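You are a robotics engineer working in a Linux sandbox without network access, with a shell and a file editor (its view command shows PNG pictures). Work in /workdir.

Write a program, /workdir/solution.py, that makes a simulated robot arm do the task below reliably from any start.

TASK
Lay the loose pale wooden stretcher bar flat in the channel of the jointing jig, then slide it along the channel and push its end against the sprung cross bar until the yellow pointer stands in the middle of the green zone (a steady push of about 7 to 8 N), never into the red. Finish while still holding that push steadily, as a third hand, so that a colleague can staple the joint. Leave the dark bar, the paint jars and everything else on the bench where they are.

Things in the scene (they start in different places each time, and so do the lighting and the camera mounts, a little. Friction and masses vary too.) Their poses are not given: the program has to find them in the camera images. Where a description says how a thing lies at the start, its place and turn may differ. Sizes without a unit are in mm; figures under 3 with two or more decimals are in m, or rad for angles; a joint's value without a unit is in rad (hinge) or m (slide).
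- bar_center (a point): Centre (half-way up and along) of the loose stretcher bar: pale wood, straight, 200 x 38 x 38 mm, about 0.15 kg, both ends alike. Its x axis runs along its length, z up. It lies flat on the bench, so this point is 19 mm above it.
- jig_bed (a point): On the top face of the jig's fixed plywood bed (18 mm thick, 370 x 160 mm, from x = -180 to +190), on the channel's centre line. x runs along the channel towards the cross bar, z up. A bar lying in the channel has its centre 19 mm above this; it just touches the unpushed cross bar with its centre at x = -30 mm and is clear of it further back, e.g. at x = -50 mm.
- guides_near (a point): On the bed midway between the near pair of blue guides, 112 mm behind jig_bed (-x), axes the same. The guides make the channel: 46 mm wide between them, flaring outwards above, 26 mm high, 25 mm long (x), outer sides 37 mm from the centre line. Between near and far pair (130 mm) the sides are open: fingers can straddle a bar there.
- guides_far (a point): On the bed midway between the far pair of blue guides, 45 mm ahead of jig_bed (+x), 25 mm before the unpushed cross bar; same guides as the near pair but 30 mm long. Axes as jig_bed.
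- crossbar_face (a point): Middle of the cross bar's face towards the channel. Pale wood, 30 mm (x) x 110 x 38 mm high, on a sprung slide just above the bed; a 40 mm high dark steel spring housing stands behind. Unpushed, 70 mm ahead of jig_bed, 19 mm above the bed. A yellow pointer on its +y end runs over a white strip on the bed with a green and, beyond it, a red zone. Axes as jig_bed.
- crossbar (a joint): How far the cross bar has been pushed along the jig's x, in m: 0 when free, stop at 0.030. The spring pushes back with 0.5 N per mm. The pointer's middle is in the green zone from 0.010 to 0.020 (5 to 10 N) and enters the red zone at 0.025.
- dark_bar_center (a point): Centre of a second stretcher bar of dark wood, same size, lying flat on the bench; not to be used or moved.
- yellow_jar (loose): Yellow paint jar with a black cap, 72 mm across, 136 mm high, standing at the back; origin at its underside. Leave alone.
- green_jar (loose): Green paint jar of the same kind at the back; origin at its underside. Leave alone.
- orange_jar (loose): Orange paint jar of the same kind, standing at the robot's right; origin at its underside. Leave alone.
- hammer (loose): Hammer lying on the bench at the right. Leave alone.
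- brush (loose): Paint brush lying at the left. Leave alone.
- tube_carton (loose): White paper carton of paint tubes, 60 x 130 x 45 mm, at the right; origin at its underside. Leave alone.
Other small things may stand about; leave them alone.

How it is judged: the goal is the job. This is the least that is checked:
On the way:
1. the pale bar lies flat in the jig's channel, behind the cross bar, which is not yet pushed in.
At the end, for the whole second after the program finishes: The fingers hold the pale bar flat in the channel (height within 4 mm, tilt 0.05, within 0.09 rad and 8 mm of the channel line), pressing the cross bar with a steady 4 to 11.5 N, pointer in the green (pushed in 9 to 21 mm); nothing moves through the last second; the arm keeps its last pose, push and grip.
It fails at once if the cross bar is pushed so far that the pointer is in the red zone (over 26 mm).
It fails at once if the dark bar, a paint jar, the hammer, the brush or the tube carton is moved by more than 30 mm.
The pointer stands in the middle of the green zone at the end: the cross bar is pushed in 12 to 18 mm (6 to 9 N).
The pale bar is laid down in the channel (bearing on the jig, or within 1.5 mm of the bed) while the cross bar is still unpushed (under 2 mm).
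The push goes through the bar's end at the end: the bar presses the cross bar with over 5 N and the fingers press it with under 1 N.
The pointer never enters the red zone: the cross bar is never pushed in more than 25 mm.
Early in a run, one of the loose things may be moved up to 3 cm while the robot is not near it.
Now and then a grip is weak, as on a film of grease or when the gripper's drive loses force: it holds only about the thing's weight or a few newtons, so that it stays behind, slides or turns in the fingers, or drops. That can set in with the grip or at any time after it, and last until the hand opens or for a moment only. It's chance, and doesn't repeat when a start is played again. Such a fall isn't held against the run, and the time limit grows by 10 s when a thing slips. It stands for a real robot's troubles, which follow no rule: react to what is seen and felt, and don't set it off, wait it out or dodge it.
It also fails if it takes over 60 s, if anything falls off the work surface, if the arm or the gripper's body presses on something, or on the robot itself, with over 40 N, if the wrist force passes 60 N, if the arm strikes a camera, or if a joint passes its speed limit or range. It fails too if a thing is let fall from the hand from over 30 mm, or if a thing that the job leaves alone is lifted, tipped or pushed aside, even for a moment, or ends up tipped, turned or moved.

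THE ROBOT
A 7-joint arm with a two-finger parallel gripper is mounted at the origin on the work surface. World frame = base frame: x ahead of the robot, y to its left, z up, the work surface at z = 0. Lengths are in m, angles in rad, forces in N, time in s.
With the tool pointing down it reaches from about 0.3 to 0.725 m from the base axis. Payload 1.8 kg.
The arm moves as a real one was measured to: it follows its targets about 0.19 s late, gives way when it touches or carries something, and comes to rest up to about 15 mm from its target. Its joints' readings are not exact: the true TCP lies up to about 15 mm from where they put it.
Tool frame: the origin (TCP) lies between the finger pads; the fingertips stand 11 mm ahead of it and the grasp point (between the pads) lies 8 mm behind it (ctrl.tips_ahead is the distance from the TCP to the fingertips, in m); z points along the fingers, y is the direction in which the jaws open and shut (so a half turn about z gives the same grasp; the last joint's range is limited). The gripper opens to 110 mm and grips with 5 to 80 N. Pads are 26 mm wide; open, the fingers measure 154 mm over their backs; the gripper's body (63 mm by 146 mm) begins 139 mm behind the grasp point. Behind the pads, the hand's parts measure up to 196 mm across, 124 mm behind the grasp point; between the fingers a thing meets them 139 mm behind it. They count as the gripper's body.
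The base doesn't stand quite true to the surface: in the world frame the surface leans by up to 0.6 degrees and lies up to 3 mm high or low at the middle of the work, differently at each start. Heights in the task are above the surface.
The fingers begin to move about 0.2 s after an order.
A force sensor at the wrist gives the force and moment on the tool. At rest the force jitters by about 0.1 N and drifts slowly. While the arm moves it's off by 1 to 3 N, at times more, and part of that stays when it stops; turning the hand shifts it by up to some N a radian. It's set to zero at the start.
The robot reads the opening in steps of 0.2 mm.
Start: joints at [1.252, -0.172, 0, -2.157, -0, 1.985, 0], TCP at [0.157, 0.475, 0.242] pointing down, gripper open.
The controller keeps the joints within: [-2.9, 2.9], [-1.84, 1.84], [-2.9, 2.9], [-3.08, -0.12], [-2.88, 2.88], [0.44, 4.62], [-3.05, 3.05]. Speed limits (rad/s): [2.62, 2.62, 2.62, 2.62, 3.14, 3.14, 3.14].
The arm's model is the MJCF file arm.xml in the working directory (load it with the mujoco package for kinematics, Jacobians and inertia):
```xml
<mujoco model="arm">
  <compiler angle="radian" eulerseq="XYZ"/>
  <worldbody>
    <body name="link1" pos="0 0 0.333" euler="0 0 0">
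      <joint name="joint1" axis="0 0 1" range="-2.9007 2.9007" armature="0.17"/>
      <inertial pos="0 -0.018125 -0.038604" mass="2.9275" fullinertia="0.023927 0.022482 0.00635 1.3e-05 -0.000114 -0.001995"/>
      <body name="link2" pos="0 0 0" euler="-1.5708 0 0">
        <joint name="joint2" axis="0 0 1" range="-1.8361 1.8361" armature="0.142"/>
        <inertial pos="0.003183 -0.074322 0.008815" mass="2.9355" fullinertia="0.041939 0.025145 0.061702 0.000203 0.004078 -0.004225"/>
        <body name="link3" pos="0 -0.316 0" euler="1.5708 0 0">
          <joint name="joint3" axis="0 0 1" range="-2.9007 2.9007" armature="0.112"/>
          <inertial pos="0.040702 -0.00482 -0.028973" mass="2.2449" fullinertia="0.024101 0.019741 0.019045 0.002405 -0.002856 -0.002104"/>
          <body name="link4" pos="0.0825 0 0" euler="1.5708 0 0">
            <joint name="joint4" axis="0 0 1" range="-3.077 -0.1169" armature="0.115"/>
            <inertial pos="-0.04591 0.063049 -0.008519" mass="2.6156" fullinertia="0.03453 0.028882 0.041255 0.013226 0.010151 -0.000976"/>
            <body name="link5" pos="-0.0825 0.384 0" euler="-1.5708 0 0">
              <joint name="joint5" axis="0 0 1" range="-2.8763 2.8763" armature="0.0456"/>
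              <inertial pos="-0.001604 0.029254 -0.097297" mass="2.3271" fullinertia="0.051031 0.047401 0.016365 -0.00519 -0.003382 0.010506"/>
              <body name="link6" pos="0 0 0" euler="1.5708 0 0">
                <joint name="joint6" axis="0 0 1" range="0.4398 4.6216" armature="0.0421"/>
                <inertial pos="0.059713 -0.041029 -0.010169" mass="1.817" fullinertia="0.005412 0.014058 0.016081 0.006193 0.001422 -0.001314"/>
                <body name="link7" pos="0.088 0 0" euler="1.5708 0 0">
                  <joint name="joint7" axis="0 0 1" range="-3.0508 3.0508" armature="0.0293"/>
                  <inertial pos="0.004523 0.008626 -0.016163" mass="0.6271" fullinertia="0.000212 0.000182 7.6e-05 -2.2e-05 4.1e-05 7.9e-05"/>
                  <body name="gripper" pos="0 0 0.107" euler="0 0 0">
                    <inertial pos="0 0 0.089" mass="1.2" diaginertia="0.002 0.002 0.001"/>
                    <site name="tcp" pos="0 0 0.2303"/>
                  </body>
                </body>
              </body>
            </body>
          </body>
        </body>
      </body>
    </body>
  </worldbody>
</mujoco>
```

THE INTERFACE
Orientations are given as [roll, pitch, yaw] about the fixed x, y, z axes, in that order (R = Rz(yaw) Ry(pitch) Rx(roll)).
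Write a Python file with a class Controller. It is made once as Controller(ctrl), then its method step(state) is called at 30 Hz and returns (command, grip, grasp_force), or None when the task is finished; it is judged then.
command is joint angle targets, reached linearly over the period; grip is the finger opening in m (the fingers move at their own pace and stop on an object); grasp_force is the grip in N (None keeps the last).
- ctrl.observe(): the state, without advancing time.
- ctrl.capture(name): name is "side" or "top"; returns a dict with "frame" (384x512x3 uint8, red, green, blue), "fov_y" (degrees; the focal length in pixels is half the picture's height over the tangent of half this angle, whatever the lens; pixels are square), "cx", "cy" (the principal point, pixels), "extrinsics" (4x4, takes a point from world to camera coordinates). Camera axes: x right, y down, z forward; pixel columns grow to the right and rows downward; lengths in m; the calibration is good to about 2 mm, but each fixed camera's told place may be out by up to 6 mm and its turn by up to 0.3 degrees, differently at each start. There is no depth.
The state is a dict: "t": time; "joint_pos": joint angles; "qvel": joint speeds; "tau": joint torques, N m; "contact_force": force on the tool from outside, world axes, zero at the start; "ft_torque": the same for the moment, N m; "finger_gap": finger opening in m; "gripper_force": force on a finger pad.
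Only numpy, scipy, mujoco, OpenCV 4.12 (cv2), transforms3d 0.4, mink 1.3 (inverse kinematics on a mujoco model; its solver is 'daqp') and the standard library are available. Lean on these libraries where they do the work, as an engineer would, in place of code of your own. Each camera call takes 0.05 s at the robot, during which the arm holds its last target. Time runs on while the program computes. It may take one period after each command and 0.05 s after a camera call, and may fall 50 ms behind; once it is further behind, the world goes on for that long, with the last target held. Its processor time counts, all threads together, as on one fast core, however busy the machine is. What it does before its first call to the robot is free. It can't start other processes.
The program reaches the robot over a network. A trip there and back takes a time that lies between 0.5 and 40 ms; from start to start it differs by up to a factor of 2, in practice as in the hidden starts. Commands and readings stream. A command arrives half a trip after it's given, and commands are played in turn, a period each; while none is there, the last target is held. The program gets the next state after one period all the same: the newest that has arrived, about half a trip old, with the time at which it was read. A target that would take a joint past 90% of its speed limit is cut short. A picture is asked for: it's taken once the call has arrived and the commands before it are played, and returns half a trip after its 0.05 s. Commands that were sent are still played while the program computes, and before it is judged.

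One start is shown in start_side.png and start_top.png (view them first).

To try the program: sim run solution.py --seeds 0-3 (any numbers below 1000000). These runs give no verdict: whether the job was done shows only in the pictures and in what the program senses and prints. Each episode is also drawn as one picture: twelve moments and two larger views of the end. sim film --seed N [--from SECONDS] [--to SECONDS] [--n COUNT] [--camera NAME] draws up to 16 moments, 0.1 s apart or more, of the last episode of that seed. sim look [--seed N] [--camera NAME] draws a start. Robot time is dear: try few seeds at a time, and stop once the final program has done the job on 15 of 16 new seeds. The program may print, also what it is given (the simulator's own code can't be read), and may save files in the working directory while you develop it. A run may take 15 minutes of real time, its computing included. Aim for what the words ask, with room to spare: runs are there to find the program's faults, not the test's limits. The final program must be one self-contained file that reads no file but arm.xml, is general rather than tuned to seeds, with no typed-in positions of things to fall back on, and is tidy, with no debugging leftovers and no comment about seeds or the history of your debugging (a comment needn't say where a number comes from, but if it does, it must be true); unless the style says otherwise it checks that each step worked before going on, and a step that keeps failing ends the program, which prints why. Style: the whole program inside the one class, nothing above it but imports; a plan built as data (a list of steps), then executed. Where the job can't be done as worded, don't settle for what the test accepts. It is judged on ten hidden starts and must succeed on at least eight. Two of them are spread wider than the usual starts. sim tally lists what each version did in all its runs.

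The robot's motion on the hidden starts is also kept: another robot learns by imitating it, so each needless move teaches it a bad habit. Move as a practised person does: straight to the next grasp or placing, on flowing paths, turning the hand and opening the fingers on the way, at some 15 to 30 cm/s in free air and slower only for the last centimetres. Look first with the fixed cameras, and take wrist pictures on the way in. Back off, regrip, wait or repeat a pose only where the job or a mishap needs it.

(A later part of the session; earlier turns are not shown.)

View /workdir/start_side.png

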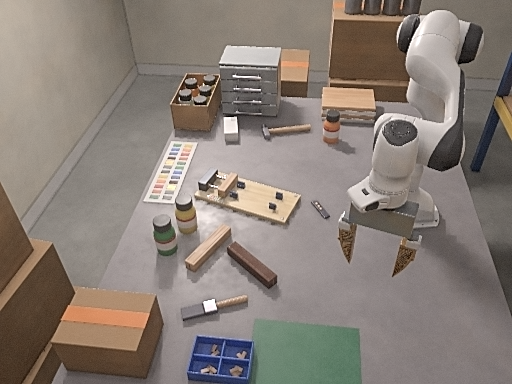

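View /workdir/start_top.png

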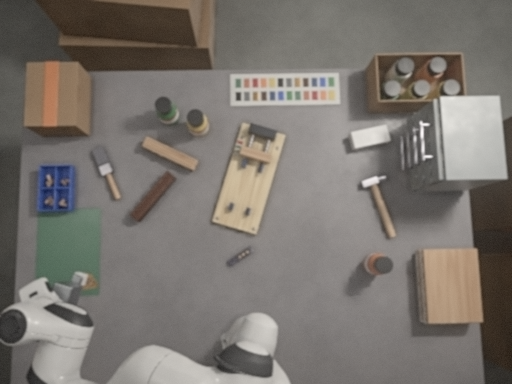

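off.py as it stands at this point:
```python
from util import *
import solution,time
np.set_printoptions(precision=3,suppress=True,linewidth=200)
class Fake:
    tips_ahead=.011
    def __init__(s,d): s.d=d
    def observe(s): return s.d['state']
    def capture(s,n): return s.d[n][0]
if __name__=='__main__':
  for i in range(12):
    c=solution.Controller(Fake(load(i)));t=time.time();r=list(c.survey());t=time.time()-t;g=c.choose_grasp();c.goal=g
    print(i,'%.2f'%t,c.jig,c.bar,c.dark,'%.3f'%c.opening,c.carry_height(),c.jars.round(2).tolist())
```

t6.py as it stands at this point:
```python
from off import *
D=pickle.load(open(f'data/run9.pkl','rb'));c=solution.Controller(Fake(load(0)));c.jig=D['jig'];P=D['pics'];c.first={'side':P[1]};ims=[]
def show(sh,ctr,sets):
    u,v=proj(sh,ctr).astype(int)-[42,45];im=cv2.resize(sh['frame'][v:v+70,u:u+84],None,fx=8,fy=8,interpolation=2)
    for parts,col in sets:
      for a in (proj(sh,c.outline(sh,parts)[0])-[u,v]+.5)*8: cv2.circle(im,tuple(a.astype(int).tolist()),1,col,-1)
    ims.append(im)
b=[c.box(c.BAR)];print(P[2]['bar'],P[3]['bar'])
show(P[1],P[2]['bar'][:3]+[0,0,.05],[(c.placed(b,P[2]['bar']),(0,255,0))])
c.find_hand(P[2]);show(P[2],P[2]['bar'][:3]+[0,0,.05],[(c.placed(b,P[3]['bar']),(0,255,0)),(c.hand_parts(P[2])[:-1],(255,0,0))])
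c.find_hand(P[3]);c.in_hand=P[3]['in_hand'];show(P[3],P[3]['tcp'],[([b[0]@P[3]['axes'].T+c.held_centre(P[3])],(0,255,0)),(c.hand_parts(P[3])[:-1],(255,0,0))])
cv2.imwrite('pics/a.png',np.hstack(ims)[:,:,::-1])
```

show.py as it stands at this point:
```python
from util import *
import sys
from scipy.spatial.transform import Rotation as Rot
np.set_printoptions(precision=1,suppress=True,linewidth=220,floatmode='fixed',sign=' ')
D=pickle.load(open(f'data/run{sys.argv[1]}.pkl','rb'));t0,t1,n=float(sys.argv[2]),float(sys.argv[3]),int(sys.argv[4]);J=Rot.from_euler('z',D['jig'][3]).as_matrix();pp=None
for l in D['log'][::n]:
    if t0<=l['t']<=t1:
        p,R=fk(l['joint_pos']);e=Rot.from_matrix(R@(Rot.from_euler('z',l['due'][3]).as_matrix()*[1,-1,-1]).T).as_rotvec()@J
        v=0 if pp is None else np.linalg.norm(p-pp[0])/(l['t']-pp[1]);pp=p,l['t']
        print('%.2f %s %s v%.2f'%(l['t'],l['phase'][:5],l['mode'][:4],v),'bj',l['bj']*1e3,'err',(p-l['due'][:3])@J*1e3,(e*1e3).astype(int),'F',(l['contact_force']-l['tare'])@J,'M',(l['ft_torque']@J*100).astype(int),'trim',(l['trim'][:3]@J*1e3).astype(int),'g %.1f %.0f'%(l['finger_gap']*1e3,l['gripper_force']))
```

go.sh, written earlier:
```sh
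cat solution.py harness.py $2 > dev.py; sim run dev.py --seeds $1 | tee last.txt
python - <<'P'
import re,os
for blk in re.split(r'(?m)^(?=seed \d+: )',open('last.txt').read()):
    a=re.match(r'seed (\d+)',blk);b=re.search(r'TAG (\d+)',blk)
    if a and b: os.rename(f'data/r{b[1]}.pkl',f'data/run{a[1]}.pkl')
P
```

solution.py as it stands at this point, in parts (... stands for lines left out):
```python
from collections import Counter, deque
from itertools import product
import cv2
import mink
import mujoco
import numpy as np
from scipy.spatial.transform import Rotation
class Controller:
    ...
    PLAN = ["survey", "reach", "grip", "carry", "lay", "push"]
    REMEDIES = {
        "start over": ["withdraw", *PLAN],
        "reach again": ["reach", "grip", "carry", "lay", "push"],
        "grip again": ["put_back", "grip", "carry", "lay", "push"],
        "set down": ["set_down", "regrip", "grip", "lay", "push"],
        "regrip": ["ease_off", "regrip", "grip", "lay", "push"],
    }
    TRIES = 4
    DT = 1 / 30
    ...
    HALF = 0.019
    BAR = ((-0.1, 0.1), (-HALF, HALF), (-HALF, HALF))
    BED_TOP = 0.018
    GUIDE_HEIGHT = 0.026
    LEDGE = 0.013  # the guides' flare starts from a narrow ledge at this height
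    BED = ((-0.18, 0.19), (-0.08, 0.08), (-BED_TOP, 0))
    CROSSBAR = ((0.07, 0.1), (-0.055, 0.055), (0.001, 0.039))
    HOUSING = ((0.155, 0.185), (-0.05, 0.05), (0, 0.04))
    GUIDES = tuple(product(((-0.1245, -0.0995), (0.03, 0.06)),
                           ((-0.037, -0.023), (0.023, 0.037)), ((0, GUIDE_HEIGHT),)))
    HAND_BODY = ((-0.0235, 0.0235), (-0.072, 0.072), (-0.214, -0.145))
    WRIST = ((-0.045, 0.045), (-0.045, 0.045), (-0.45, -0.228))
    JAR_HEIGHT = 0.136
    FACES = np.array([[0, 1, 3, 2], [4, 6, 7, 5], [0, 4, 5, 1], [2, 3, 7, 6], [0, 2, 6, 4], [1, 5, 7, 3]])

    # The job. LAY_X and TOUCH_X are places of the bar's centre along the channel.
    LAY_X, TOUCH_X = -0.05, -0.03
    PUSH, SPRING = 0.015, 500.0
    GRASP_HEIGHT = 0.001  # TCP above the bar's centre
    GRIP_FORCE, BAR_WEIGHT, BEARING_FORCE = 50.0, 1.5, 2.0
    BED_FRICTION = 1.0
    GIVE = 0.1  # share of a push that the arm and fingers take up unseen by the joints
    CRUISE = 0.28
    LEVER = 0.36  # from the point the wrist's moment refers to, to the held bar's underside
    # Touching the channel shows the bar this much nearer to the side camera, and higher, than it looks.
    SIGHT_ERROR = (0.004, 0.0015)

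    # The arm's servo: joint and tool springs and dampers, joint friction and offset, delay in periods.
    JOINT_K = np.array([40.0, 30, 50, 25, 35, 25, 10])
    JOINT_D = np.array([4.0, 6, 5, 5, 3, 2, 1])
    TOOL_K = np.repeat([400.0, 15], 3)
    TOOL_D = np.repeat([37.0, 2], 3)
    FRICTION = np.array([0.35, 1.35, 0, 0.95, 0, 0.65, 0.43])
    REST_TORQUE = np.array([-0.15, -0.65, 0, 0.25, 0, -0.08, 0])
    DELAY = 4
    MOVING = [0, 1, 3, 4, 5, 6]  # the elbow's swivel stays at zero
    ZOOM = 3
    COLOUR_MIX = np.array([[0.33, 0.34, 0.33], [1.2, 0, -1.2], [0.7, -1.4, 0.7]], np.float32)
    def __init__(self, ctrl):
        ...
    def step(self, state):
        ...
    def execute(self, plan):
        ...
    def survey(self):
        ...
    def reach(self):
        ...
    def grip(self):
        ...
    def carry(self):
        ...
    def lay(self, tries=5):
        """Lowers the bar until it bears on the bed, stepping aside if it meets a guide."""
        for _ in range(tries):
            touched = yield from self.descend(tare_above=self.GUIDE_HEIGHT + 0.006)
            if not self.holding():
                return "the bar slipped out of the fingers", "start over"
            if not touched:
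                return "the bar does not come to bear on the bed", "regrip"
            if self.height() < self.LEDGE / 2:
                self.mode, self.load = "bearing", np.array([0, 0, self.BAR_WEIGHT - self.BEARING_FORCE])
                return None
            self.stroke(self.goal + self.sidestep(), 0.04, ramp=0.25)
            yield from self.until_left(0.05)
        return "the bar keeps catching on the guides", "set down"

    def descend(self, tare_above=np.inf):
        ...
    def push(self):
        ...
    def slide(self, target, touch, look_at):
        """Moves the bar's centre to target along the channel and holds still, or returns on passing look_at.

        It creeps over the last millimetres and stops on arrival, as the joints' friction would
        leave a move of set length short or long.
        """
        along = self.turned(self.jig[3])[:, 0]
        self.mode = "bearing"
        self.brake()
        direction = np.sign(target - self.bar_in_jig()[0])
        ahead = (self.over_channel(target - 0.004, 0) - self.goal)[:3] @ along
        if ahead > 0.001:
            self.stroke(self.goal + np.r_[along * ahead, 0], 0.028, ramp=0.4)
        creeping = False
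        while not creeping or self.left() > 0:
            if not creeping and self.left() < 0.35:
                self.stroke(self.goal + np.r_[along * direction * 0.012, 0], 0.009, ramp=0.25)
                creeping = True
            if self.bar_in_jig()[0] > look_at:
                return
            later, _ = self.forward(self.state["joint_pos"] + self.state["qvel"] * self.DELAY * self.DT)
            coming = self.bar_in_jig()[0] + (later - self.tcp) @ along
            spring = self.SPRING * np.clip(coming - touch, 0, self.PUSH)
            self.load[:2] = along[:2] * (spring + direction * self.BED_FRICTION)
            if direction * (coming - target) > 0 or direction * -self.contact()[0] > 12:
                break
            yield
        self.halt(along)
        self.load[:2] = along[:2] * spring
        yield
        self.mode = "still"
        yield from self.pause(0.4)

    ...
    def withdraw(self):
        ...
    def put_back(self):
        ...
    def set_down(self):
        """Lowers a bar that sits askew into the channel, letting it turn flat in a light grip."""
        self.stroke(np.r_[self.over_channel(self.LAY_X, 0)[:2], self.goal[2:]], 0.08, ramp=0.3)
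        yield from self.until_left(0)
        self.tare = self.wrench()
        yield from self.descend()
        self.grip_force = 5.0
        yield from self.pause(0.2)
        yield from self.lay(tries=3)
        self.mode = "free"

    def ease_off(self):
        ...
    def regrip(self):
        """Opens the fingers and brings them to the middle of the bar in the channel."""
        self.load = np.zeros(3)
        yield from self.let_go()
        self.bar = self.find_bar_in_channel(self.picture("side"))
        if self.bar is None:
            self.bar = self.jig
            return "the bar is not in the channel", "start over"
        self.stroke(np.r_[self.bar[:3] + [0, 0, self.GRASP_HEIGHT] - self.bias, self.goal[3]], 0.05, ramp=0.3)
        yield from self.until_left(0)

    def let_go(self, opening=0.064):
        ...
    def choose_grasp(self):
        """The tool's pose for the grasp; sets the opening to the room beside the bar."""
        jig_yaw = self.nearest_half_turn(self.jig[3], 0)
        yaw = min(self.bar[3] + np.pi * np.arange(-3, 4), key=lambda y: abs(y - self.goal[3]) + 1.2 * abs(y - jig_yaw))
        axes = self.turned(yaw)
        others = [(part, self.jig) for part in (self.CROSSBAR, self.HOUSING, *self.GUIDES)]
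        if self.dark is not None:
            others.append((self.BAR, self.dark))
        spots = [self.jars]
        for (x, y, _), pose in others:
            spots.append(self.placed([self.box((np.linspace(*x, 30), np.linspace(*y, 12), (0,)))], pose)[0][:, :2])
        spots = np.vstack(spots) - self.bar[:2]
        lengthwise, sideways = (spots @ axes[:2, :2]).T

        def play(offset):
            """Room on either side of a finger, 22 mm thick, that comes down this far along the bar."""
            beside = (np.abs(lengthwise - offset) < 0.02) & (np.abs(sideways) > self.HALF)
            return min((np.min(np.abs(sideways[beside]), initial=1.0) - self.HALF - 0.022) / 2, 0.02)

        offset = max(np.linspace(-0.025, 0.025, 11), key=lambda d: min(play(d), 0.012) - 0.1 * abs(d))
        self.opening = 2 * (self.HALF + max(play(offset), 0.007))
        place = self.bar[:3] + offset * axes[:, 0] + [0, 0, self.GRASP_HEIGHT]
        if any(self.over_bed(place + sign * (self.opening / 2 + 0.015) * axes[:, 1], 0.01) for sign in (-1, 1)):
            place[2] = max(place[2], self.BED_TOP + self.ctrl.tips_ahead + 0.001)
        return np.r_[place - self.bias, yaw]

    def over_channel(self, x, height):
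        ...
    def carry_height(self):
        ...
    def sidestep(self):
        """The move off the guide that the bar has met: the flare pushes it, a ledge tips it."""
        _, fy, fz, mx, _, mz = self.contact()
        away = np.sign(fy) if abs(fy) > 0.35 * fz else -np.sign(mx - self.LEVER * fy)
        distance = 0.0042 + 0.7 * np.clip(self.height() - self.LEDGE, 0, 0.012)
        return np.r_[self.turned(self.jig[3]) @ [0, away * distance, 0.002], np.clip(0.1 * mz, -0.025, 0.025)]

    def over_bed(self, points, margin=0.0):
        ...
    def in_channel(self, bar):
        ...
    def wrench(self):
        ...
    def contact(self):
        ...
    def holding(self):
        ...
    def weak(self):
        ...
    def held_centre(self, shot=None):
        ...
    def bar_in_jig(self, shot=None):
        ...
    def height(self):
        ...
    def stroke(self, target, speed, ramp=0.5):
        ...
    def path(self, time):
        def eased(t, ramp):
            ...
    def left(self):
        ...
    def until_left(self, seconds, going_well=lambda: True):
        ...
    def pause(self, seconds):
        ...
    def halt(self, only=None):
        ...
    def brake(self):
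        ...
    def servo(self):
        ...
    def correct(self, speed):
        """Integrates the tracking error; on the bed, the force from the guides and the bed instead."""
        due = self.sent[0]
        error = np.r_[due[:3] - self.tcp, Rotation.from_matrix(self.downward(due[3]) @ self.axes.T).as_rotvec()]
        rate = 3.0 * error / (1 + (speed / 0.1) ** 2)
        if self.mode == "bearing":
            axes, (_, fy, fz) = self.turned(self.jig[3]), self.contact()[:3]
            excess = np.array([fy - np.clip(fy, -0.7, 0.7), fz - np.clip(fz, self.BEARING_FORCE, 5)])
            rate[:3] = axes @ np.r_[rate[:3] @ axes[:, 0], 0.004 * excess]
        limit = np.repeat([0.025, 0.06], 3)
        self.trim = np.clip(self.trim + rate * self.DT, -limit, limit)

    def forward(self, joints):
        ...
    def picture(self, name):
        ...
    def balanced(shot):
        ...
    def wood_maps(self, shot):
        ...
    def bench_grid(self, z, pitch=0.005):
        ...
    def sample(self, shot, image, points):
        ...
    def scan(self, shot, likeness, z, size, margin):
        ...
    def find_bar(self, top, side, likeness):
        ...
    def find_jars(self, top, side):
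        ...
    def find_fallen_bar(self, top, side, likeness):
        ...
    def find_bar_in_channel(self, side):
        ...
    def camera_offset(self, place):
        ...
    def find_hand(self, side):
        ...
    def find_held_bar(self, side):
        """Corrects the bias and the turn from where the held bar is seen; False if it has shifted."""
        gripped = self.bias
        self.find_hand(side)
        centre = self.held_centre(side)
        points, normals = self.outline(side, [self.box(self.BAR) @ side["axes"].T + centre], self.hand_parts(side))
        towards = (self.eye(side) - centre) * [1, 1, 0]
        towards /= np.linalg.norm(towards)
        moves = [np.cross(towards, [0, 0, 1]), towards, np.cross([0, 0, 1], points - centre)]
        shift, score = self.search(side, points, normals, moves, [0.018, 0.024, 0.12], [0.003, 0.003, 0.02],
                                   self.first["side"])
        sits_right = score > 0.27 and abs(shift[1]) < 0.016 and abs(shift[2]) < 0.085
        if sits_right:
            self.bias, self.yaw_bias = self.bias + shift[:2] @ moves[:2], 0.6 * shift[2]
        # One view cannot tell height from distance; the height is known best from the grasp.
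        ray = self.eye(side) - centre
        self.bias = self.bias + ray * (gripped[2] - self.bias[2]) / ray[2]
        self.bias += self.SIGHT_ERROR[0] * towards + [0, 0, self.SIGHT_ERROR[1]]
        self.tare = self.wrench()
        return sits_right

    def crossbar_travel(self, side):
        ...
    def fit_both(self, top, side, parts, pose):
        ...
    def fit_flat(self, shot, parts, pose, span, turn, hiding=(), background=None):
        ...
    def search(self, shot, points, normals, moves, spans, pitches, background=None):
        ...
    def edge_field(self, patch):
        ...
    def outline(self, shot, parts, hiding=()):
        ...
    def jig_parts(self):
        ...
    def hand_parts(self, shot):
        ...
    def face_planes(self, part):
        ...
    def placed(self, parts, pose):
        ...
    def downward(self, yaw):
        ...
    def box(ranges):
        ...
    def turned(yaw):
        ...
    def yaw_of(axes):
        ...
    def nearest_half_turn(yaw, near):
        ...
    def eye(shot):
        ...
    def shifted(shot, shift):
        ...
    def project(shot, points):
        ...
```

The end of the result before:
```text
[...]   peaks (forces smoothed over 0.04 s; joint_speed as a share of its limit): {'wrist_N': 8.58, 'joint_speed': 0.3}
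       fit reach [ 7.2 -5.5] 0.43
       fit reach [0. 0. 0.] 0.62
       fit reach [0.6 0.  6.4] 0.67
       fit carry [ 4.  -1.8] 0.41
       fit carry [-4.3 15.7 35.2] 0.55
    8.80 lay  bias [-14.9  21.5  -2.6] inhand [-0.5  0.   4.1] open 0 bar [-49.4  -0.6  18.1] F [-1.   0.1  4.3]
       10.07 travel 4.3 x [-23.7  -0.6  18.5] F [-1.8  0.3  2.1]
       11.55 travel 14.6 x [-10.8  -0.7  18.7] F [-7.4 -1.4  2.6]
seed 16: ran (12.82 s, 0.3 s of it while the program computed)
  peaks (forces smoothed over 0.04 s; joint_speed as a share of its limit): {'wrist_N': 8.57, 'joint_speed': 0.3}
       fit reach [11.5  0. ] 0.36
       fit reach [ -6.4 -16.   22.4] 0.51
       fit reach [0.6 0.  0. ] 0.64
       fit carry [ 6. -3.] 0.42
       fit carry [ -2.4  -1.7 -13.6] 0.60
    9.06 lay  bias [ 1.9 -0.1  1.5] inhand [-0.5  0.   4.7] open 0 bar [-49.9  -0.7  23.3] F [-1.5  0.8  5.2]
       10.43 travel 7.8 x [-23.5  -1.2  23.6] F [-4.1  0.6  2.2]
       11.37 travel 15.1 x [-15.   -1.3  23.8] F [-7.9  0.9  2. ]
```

```bash
cd /workdir; cat > flat.py <<'E'
from off import *
import sys
np.set_printoptions(precision=1)
for i in sys.argv[1:]:
    D=pickle.load(open(f'data/run{i}.pkl','rb'));L=D['log'];J=solution.Controller.turned(D['jig'][3])
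    W=np.array([np.r_[l['contact_force']@J,l['ft_torque']@J] for l in L]);h=np.array([l['bj'][2] for l in L]);ph=np.array([l['phase'] for l in L]);x=np.array([l['bj'][0] for l in L])
    k=np.where((ph=='lay')&(h>.046)&(h<.058))[0][-8:];W-=W[k].mean(0);b=np.where(ph=='push')[0][0];o=[]
    for s in(np.arange(b-4,b),np.where((ph=='push')&(x>-.045)&(x<-.034))[0],np.arange(len(L)-10,len(L))):
        if len(s)==0: continue
        w=W[s].mean(0);o.append('F%s xc %4.0f'%(w[:3],(-.355*w[0]-w[4])/w[2]*1e3))
    print(i,'baryaw %.2f'%D['pics'][3]['bar'][3],*o,'drift %.2f'%(np.ptp(x[-9:])*1e3))
E
python flat.py 4 10 11 12 13 14 15 16
cat > t6.py <<'E'
from off import *
import sys
ims=[]
def show(sh,ctr,sets):
    u,v=proj(sh,ctr).astype(int)-[42,45];im=cv2.resize(sh['frame'][v:v+70,u:u+84],None,fx=8,fy=8,interpolation=2)
    for parts,col in sets:
      for a in (proj(sh,c.outline(sh,parts)[0][::2])-[u,v]+.5)*8: cv2.circle(im,tuple(a.astype(int).tolist()),2,col,-1)
    ims.append(im)
for i in sys.argv[1:]:
  D=pickle.load(open(f'data/run{i}.pkl','rb'));c=solution.Controller(Fake(load(0)));c.jig=D['jig'];c.offsets=D['offsets'];P=D['pics'];c.first={'side':P[1]};b=[c.box(c.BAR)];print(i,[o[1]*1e3 for o in c.offsets])
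  c.find_hand(P[2]);show(P[2],P[2]['bar'][:3]+[0,0,.07],[(c.placed(b,P[3]['bar']),(0,255,0)),(c.hand_parts(P[2])[:-1],(255,0,0))])
  c.find_hand(P[3]);c.in_hand=P[3]['in_hand'];show(P[3],P[3]['tcp'],[([b[0]@P[3]['axes'].T+c.held_centre(P[3])],(0,255,0)),(c.hand_parts(P[3])[:-1],(255,0,0))])
  show(P[-1],c.jig[:3]+[0,0,0],[(c.placed([b[0]+[-.015,0,.019]],c.jig),(0,255,0))])
cv2.imwrite('pics/a.png',np.vstack([np.hstack(ims[k:k+3]) for k in range(0,len(ims),3)])[:,:,::-1])
E
python t6.py 11 14 15
```

View /workdir/pics/a.png

```text
4 baryaw 1.04 F[-1.6 -1.4  8.7] xc    9 F[-1.5 -1.9  3.2] xc  104 F[-9.  -0.3  2.5] xc  167 drift 0.51
10 baryaw 0.76 F[-1.2 -0.8  4.6] xc  -21 F[-1.1 -1.2  2.3] xc   29 F[-7.3 -1.   2.1] xc   45 drift 0.01
11 baryaw -1.34 F[-1.6 -1.2  4.3] xc   60 F[-1.1 -1.2  2.1] xc   84 F[-7.6 -0.1  2.3] xc  214 drift 0.00
12 baryaw -0.08 F[-1.6 -0.2  6.7] xc  -10 F[-0.8 -0.6  1.9] xc   38 F[-8.1 -0.9  2.3] xc   96 drift 0.01
13 baryaw 0.22 F[-1.8  0.4  6.2] xc   -9 F[-0.5 -0.   2. ] xc  -34 F[-8.3 -0.1  2.6] xc   92 drift 0.01
14 baryaw -1.17 F[-2.1  1.8  7.5] xc   11 F[-1.6  0.9  1.9] xc  113 F[-8.2  0.2  2.6] xc  121 drift 0.01
15 baryaw 1.38 F[-1.3  0.   4.6] xc   -1 F[-0.6  0.1  1.6] xc   18 F[-7.5 -1.5  2.6] xc   56 drift 0.01
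16 baryaw -0.89 F[-1.7  0.9  6. ] xc   -3 F[-0.9  0.4  1.9] xc   40 F[-7.9  0.9  2. ] xc  142 drift 0.01
11 [array([13.92,  0.64,  0.  ]), array([13.92,  3.36,  0.  ])]
14 [array([ 7.04, -6.4 ,  0.  ]), array([ 5.76, -5.44,  0.  ])]
15 [array([-4.64,  5.6 ,  0.  ]), array([-5.28,  2.72,  0.  ])]
```

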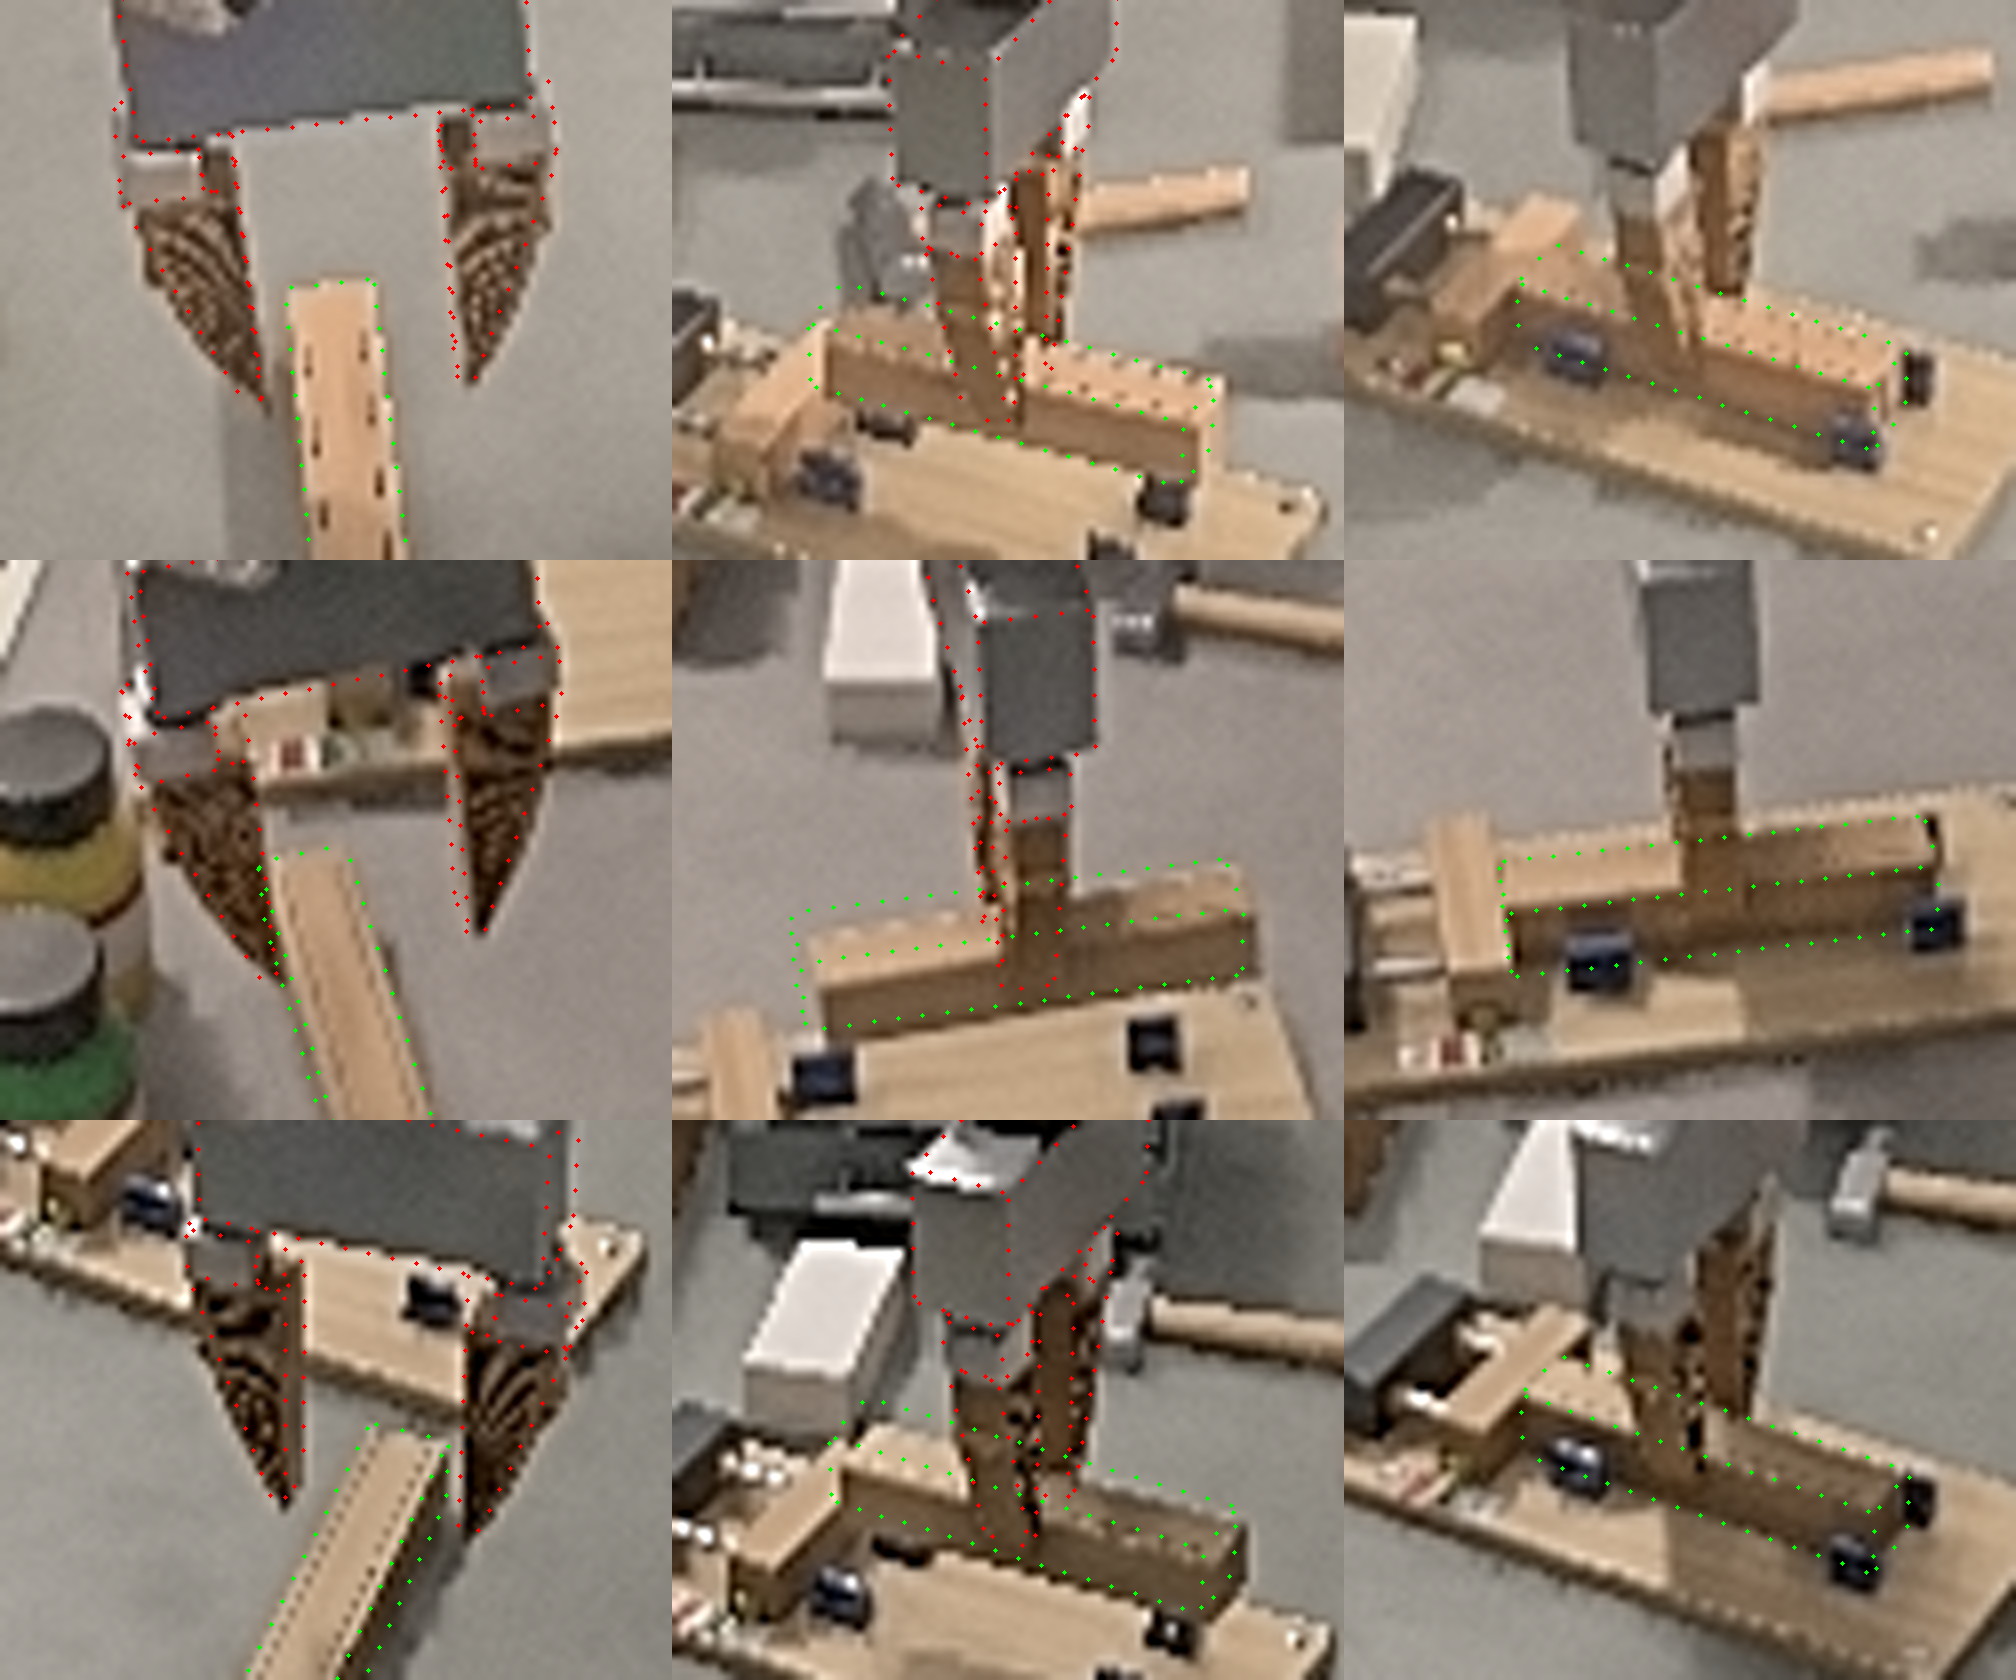

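```bash
cd /workdir; python - <<'E'
exec(open('ed.py').read())
rep("(0.004, 0.0015)","(0.003, 0.001)");rep("GRASP_HEIGHT = 0.001  # TCP above the bar's centre","GRASP_DEPTH = 0.001  # TCP below the bar's centre")
s=s.replace("+ [0, 0, self.GRASP_HEIGHT]","- [0, 0, self.GRASP_DEPTH]")
rep("GRIP_FORCE, BAR_WEIGHT, BEARING_FORCE = 50.0, 1.5, 2.0","GRIP_FORCE, LIGHT_GRIP = 50.0, 5.0\n    BAR_WEIGHT, BEARING_FORCE = 1.5, 3.0")
rep("self.grip_force = 5.0","self.grip_force = self.LIGHT_GRIP")
rep("            if self.height() < self.LEDGE / 2:\n","""            if self.height() < 0.55 * self.LEDGE:
                self.grip_force = self.LIGHT_GRIP  # lets the bar turn flat on the bed as it starts to slide
""")
rep("            if self.bar_in_jig()[0] > look_at:","            if self.bar_in_jig()[0] > touch - 0.009:\n                self.grip_force = self.GRIP_FORCE\n            if self.bar_in_jig()[0] > look_at:")
rep("np.clip(fz, self.BEARING_FORCE, 5)","np.clip(fz, self.BEARING_FORCE, 6)")
rep("[0.018, 0.024, 0.12]","[0.018, 0.027, 0.12]");rep("abs(shift[1]) < 0.016 and abs(shift[2]) < 0.085","-0.014 < shift[1] < 0.021 and abs(shift[2]) < 0.09")
rep("            self.bias, self.yaw_bias = self.bias + shift[:2] @ moves[:2], 0.6 * shift[2]","""            self.bias = self.bias + shift[:2] @ moves[:2]
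            self.yaw_bias = 0.6 * np.clip(shift[2], -0.03, 0.02)  # more than that is a tilt, which looks the same""")
rep('''        away = np.sign(fy) if abs(fy) > 0.35 * fz else -np.sign(mx - self.LEVER * fy)
        distance = 0.0042 + 0.7 * np.clip(self.height() - self.LEDGE, 0, 0.012)''','''        early = self.height() - self.LEDGE
        # A bar that hangs lower than was thought has also been aimed too far from the side camera.
        far_side = np.sign(self.turned(self.jig[3])[:, 1] @ (self.eye(self.first["side"]) - self.jig[:3]))
        hint = self.LEVER * fy - mx + far_side * 16 * np.clip(early, -0.004, 0.004)
        away = np.sign(fy if abs(fy) > 0.35 * fz else hint)
        distance = 0.0042 + 0.7 * np.clip(early, 0, 0.012)''')
s=s.replace("far_side","camera_side")
save()
E
cat > f.sh <<'E'
bash go.sh $1 $2| grep -E "^seed.*(ran|stop|fail)|fit carry|sidestep|lay|travel|Step|CRASH|Giv|Error|fallen|fell|shift|touch"
E
for s in 4 11 14; do bash f.sh $s; done; python flat.py 4 11 14; python show.py 14 8.9 12 3; sim tally | tail -4
```

```text
seed 4: ran (11.88 s, 0.2 s of it while the program computed)
       fit carry [ 9.  -5.3] 0.47
       fit carry [-2.8  0.2  8.8] 0.51
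    7.94 lay  bias [-7.6 15.2 -1. ] inhand [-0.1 -0.   2.3] open 0 bar [-48.8   0.4  20. ] F [-1.2 -0.1  4.8]
       9.28 travel 7.2 x [-23.2  -0.3  20.1] F [-3.9 -0.4  3.8]
       10.43 travel 14.3 x [-13.8  -1.2  20.3] F [-7.8 -0.7  3.2]
seed 11: ran (12.98 s, 0.18 s of it while the program computed)
       fit carry [ 8.5 -1.8] 0.43
       fit carry [-3.5  9.7 69.6] 0.48
    8.78 lay  bias [ 0.9 12.5 -1.1] inhand [-0.6 -0.   2.5] open 0 bar [-48.3  -0.3  20.7] F [-1.8  0.1  3.6]
       10.05 travel 4.6 x [-23.4  -1.3  20.4] F [-3.2  0.2  3.5]
       11.53 travel 16.0 x [-11.1  -1.6  20.7] F [-8.7 -0.2  3.5]
seed 14: ran (13.21 s, 0.25 s of it while the program computed)
       fit carry [ 6.  -6.5] 0.52
       fit carry [-8.3 10.2 66.4] 0.62
    9.18 lay  bias [-9.3  5.8 -6.2] inhand [ 0.1 -0.   2.4] open 0 bar [-48.3  -0.7  20.5] F [-1.5  0.   3.5]
       10.44 travel 6.6 x [-23.8  -2.4  20.2] F [-4.1 -0.4  3.2]
       11.75 travel 15.3 x [-13.7  -2.9  20.4] F [-8.8 -0.   3.4]
4 baryaw 1.04 F[-1.2 -0.2  5. ] xc    6 F[-1.2 -0.3  3.2] xc   41 F[-8.  -0.7  3.2] xc   95 drift 0.01
11 baryaw -1.34 F[-1.8  0.1  3.7] xc  120 F[-1.6  0.5  3.4] xc   44 F[-8.7 -0.2  3.9] xc   56 drift 0.01
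14 baryaw -1.16 F[-1.6  0.1  3.7] xc  114 F[-2.   0.3  3.2] xc   98 F[-8.8 -0.1  3.6] xc  101 drift 0.01
8.94 lay free v0.00 bj [-49.6  -0.2  22.6] err [ 0.4 -0.2  1.5] [ 0  0  0] F [-1.5  0.0  1.6] M [-4  6  0] trim [ 0  1  1] g 36.0 50
9.04 lay free v0.02 bj [-48.9  -0.4  21.2] err [ 0.0  0.0  0.0] [-1 -2  0] F [-1.5  0.3  3.1] M [ 4  8  2] trim [ 0  1  0] g 36.0 50
9.14 lay free v0.01 bj [-48.3  -0.7  20.5] err [ 0.6 -0.2 -0.7] [-2 -5  0] F [-1.7 -0.1  3.9] M [  2  11   1] trim [ 0  1  0] g 36.0 50
9.24 push bear v0.01 bj [-48.0  -0.8  20.9] err [ 0.9 -0.4 -0.2] [-2 -6  0] F [-0.4 -0.3  0.3] M [-7 -2  0] trim [ 0  1  0] g 37.6 5
9.34 push bear v0.00 bj [-48.0  -0.8  21.0] err [ 0.9 -0.4 -0.2] [-2 -6  0] F [-0.3 -0.2  0.2] M [-2 -2  0] trim [-1  1  0] g 37.6 5
9.44 push bear v0.00 bj [-48.1  -0.8  20.5] err [ 0.4 -0.3 -0.7] [-2 -4 -2] F [-0.5 -0.2  0.5] M [ 2 -4  0] trim [-1  1 -1] g 37.6 5
9.54 push bear v0.01 bj [-48.0  -0.7  19.7] err [-0.7 -0.3 -1.5] [ 0  1 -7] F [-2.2  0.4  4.4] M [  3  44   4] trim [-1  1 -2] g 37.6 5
9.64 push bear v0.02 bj [-46.4  -1.2  19.8] err [-1.2 -0.8 -1.3] [  1   4 -11] F [-1.2  0.4  1.9] M [ 20  13   6] trim [-1  1 -2] g 37.6 5
9.74 push bear v0.02 bj [-44.7  -1.2  19.9] err [-2.3 -0.8 -1.3] [  3   8 -11] F [-1.4  0.6  1.7] M [ 14  14   4] trim [-1  1 -2] g 37.6 5
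9.84 push bear v0.03 bj [-42.2  -1.2  19.8] err [-2.5 -0.8 -1.4] [  3   8 -10] F [-2.2  0.4  3.7] M [ 10  50   4] trim [ 0  1 -2] g 37.6 5
9.94 push bear v0.03 bj [-39.2  -1.4  19.8] err [-2.4 -0.9 -1.4] [ 2  6 -8] F [-2.2  0.5  3.4] M [ 11  43   3] trim [ 0  1 -2] g 37.6 5
10.04 push bear v0.03 bj [-36.0  -1.5  20.0] err [-2.0 -1.1 -1.2] [ 1  4 -6] F [-1.0 -0.2  1.0] M [-11   3   0] trim [ 0  1 -2] g 36.0 50
10.14 push bear v0.03 bj [-32.8  -1.8  20.0] err [-1.6 -1.4 -1.2] [ 0  2 -5] F [-1.5 -0.2  2.8] M [  2  34   0] trim [ 0  1 -2] g 36.0 50
10.24 push bear v0.03 bj [-29.6  -2.0  20.0] err [-1.2 -1.6 -1.2] [ 0  0 -3] F [-2.7 -0.4  3.9] M [-14  79   0] trim [ 0  1 -2] g 36.0 50
10.34 push bear v0.03 bj [-26.6  -2.2  20.1] err [-1.0 -1.7 -1.1] [ 0  0 -1] F [-3.3 -0.4  3.2] M [ -5 100   4] trim [ 0  1 -2] g 36.0 50
10.44 push bear v0.03 bj [-23.8  -2.4  20.2] err [-1.0 -1.9 -1.0] [ 0 -1  0] F [-4.8 -0.3  3.0] M [ -7 143   5] trim [ 0  1 -2] g 36.0 50
10.62 push bear v0.02 bj [-19.7  -2.6  20.2] err [ 0.8 -2.2 -0.9] [ 0 -2  1] F [-6.4 -0.6  4.3] M [-14 208   7] trim [ 0  1 -2] g 36.0 50
10.72 push bear v0.01 bj [-18.8  -2.7  20.3] err [-0.2 -2.3 -0.9] [ 0 -1  2] F [-7.1 -0.3  3.2] M [ -9 228   9] trim [ 0  1 -2] g 36.0 50
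10.82 push bear v0.01 bj [-18.1  -2.7  20.3] err [-0.7 -2.3 -0.9] [ 0 -1  2] F [-7.7  0.0  3.4] M [ -1 239  12] trim [ 0  1 -2] g 36.0 50
10.92 push bear v0.01 bj [-17.4  -2.8  20.3] err [-0.9 -2.3 -0.9] [ 0 -1  3] F [-7.7 -0.0  4.2] M [-10 250   9] trim [ 0  1 -2] g 36.0 50
11.02 push bear v0.00 bj [-17.0  -2.8  20.3] err [-1.3 -2.4 -0.8] [ 0  0  3] F [-8.2  0.2  3.7] M [ -6 266  11] trim [ 0  1 -2] g 36.0 50
11.12 push bear v0.01 bj [-16.4  -2.8  20.3] err [-1.6 -2.4 -0.8] [ 0  0  3] F [-8.7 -0.1  3.9] M [-10 275  12] trim [ 0  1 -2] g 36.0 50
11.22 push bear v0.01 bj [-15.7  -2.9  20.4] err [-1.8 -2.4 -0.8] [ 0  0  4] F [-9.3  0.0  3.7] M [-12 289  12] trim [ 0  1 -2] g 36.0 50
11.32 push bear v0.01 bj [-14.8  -2.9  20.4] err [ 0.0 -2.5 -0.8] [ 0  1  4] F [-9.8  0.0  3.8] M [ -8 305  14] trim [ 1  1 -2] g 36.0 50
11.42 push stil v0.01 bj [-13.8  -2.9  20.4] err [ 1.0 -2.5 -0.8] [ 0  1  4] F [-10.2   0.0   3.9] M [-14 320  13] trim [ 1  1 -2] g 36.0 50
11.52 push stil v0.00 bj [-13.7  -2.9  20.4] err [ 1.1 -2.5 -0.8] [ 0  1  4] F [-8.9  0.0  3.5] M [ -2 273  16] trim [ 1  1 -2] g 36.0 50
11.62 push stil v0.00 bj [-13.7  -2.9  20.4] err [ 1.1 -2.5 -0.8] [ 0  1  4] F [-8.8 -0.1  3.3] M [ -6 273  16] trim [ 1  1 -2] g 36.0 50
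11.72 push stil v0.00 bj [-13.7  -2.9  20.4] err [ 1.1 -2.5 -0.8] [ 0  1  4] F [-8.9  0.0  3.5] M [ -7 274  15] trim [ 1  1 -2] g 36.0 50
version 17, dev.py: 1 runs, on seeds 10; peak wrist force 8 N, highest fall 0 mm, largest shift of a thing to be left alone 0 mm
version 18, dev.py: 6 runs, on seeds 11-16; peak wrist force 9 N, highest fall 0 mm, largest shift of a thing to be left alone 1 mm
version 19, dev.py: 3 runs, on seeds 4,11,14; peak wrist force 10 N, highest fall 0 mm, largest shift of a thing to be left alone 0 mm
The program as it stands hasn't run.
```

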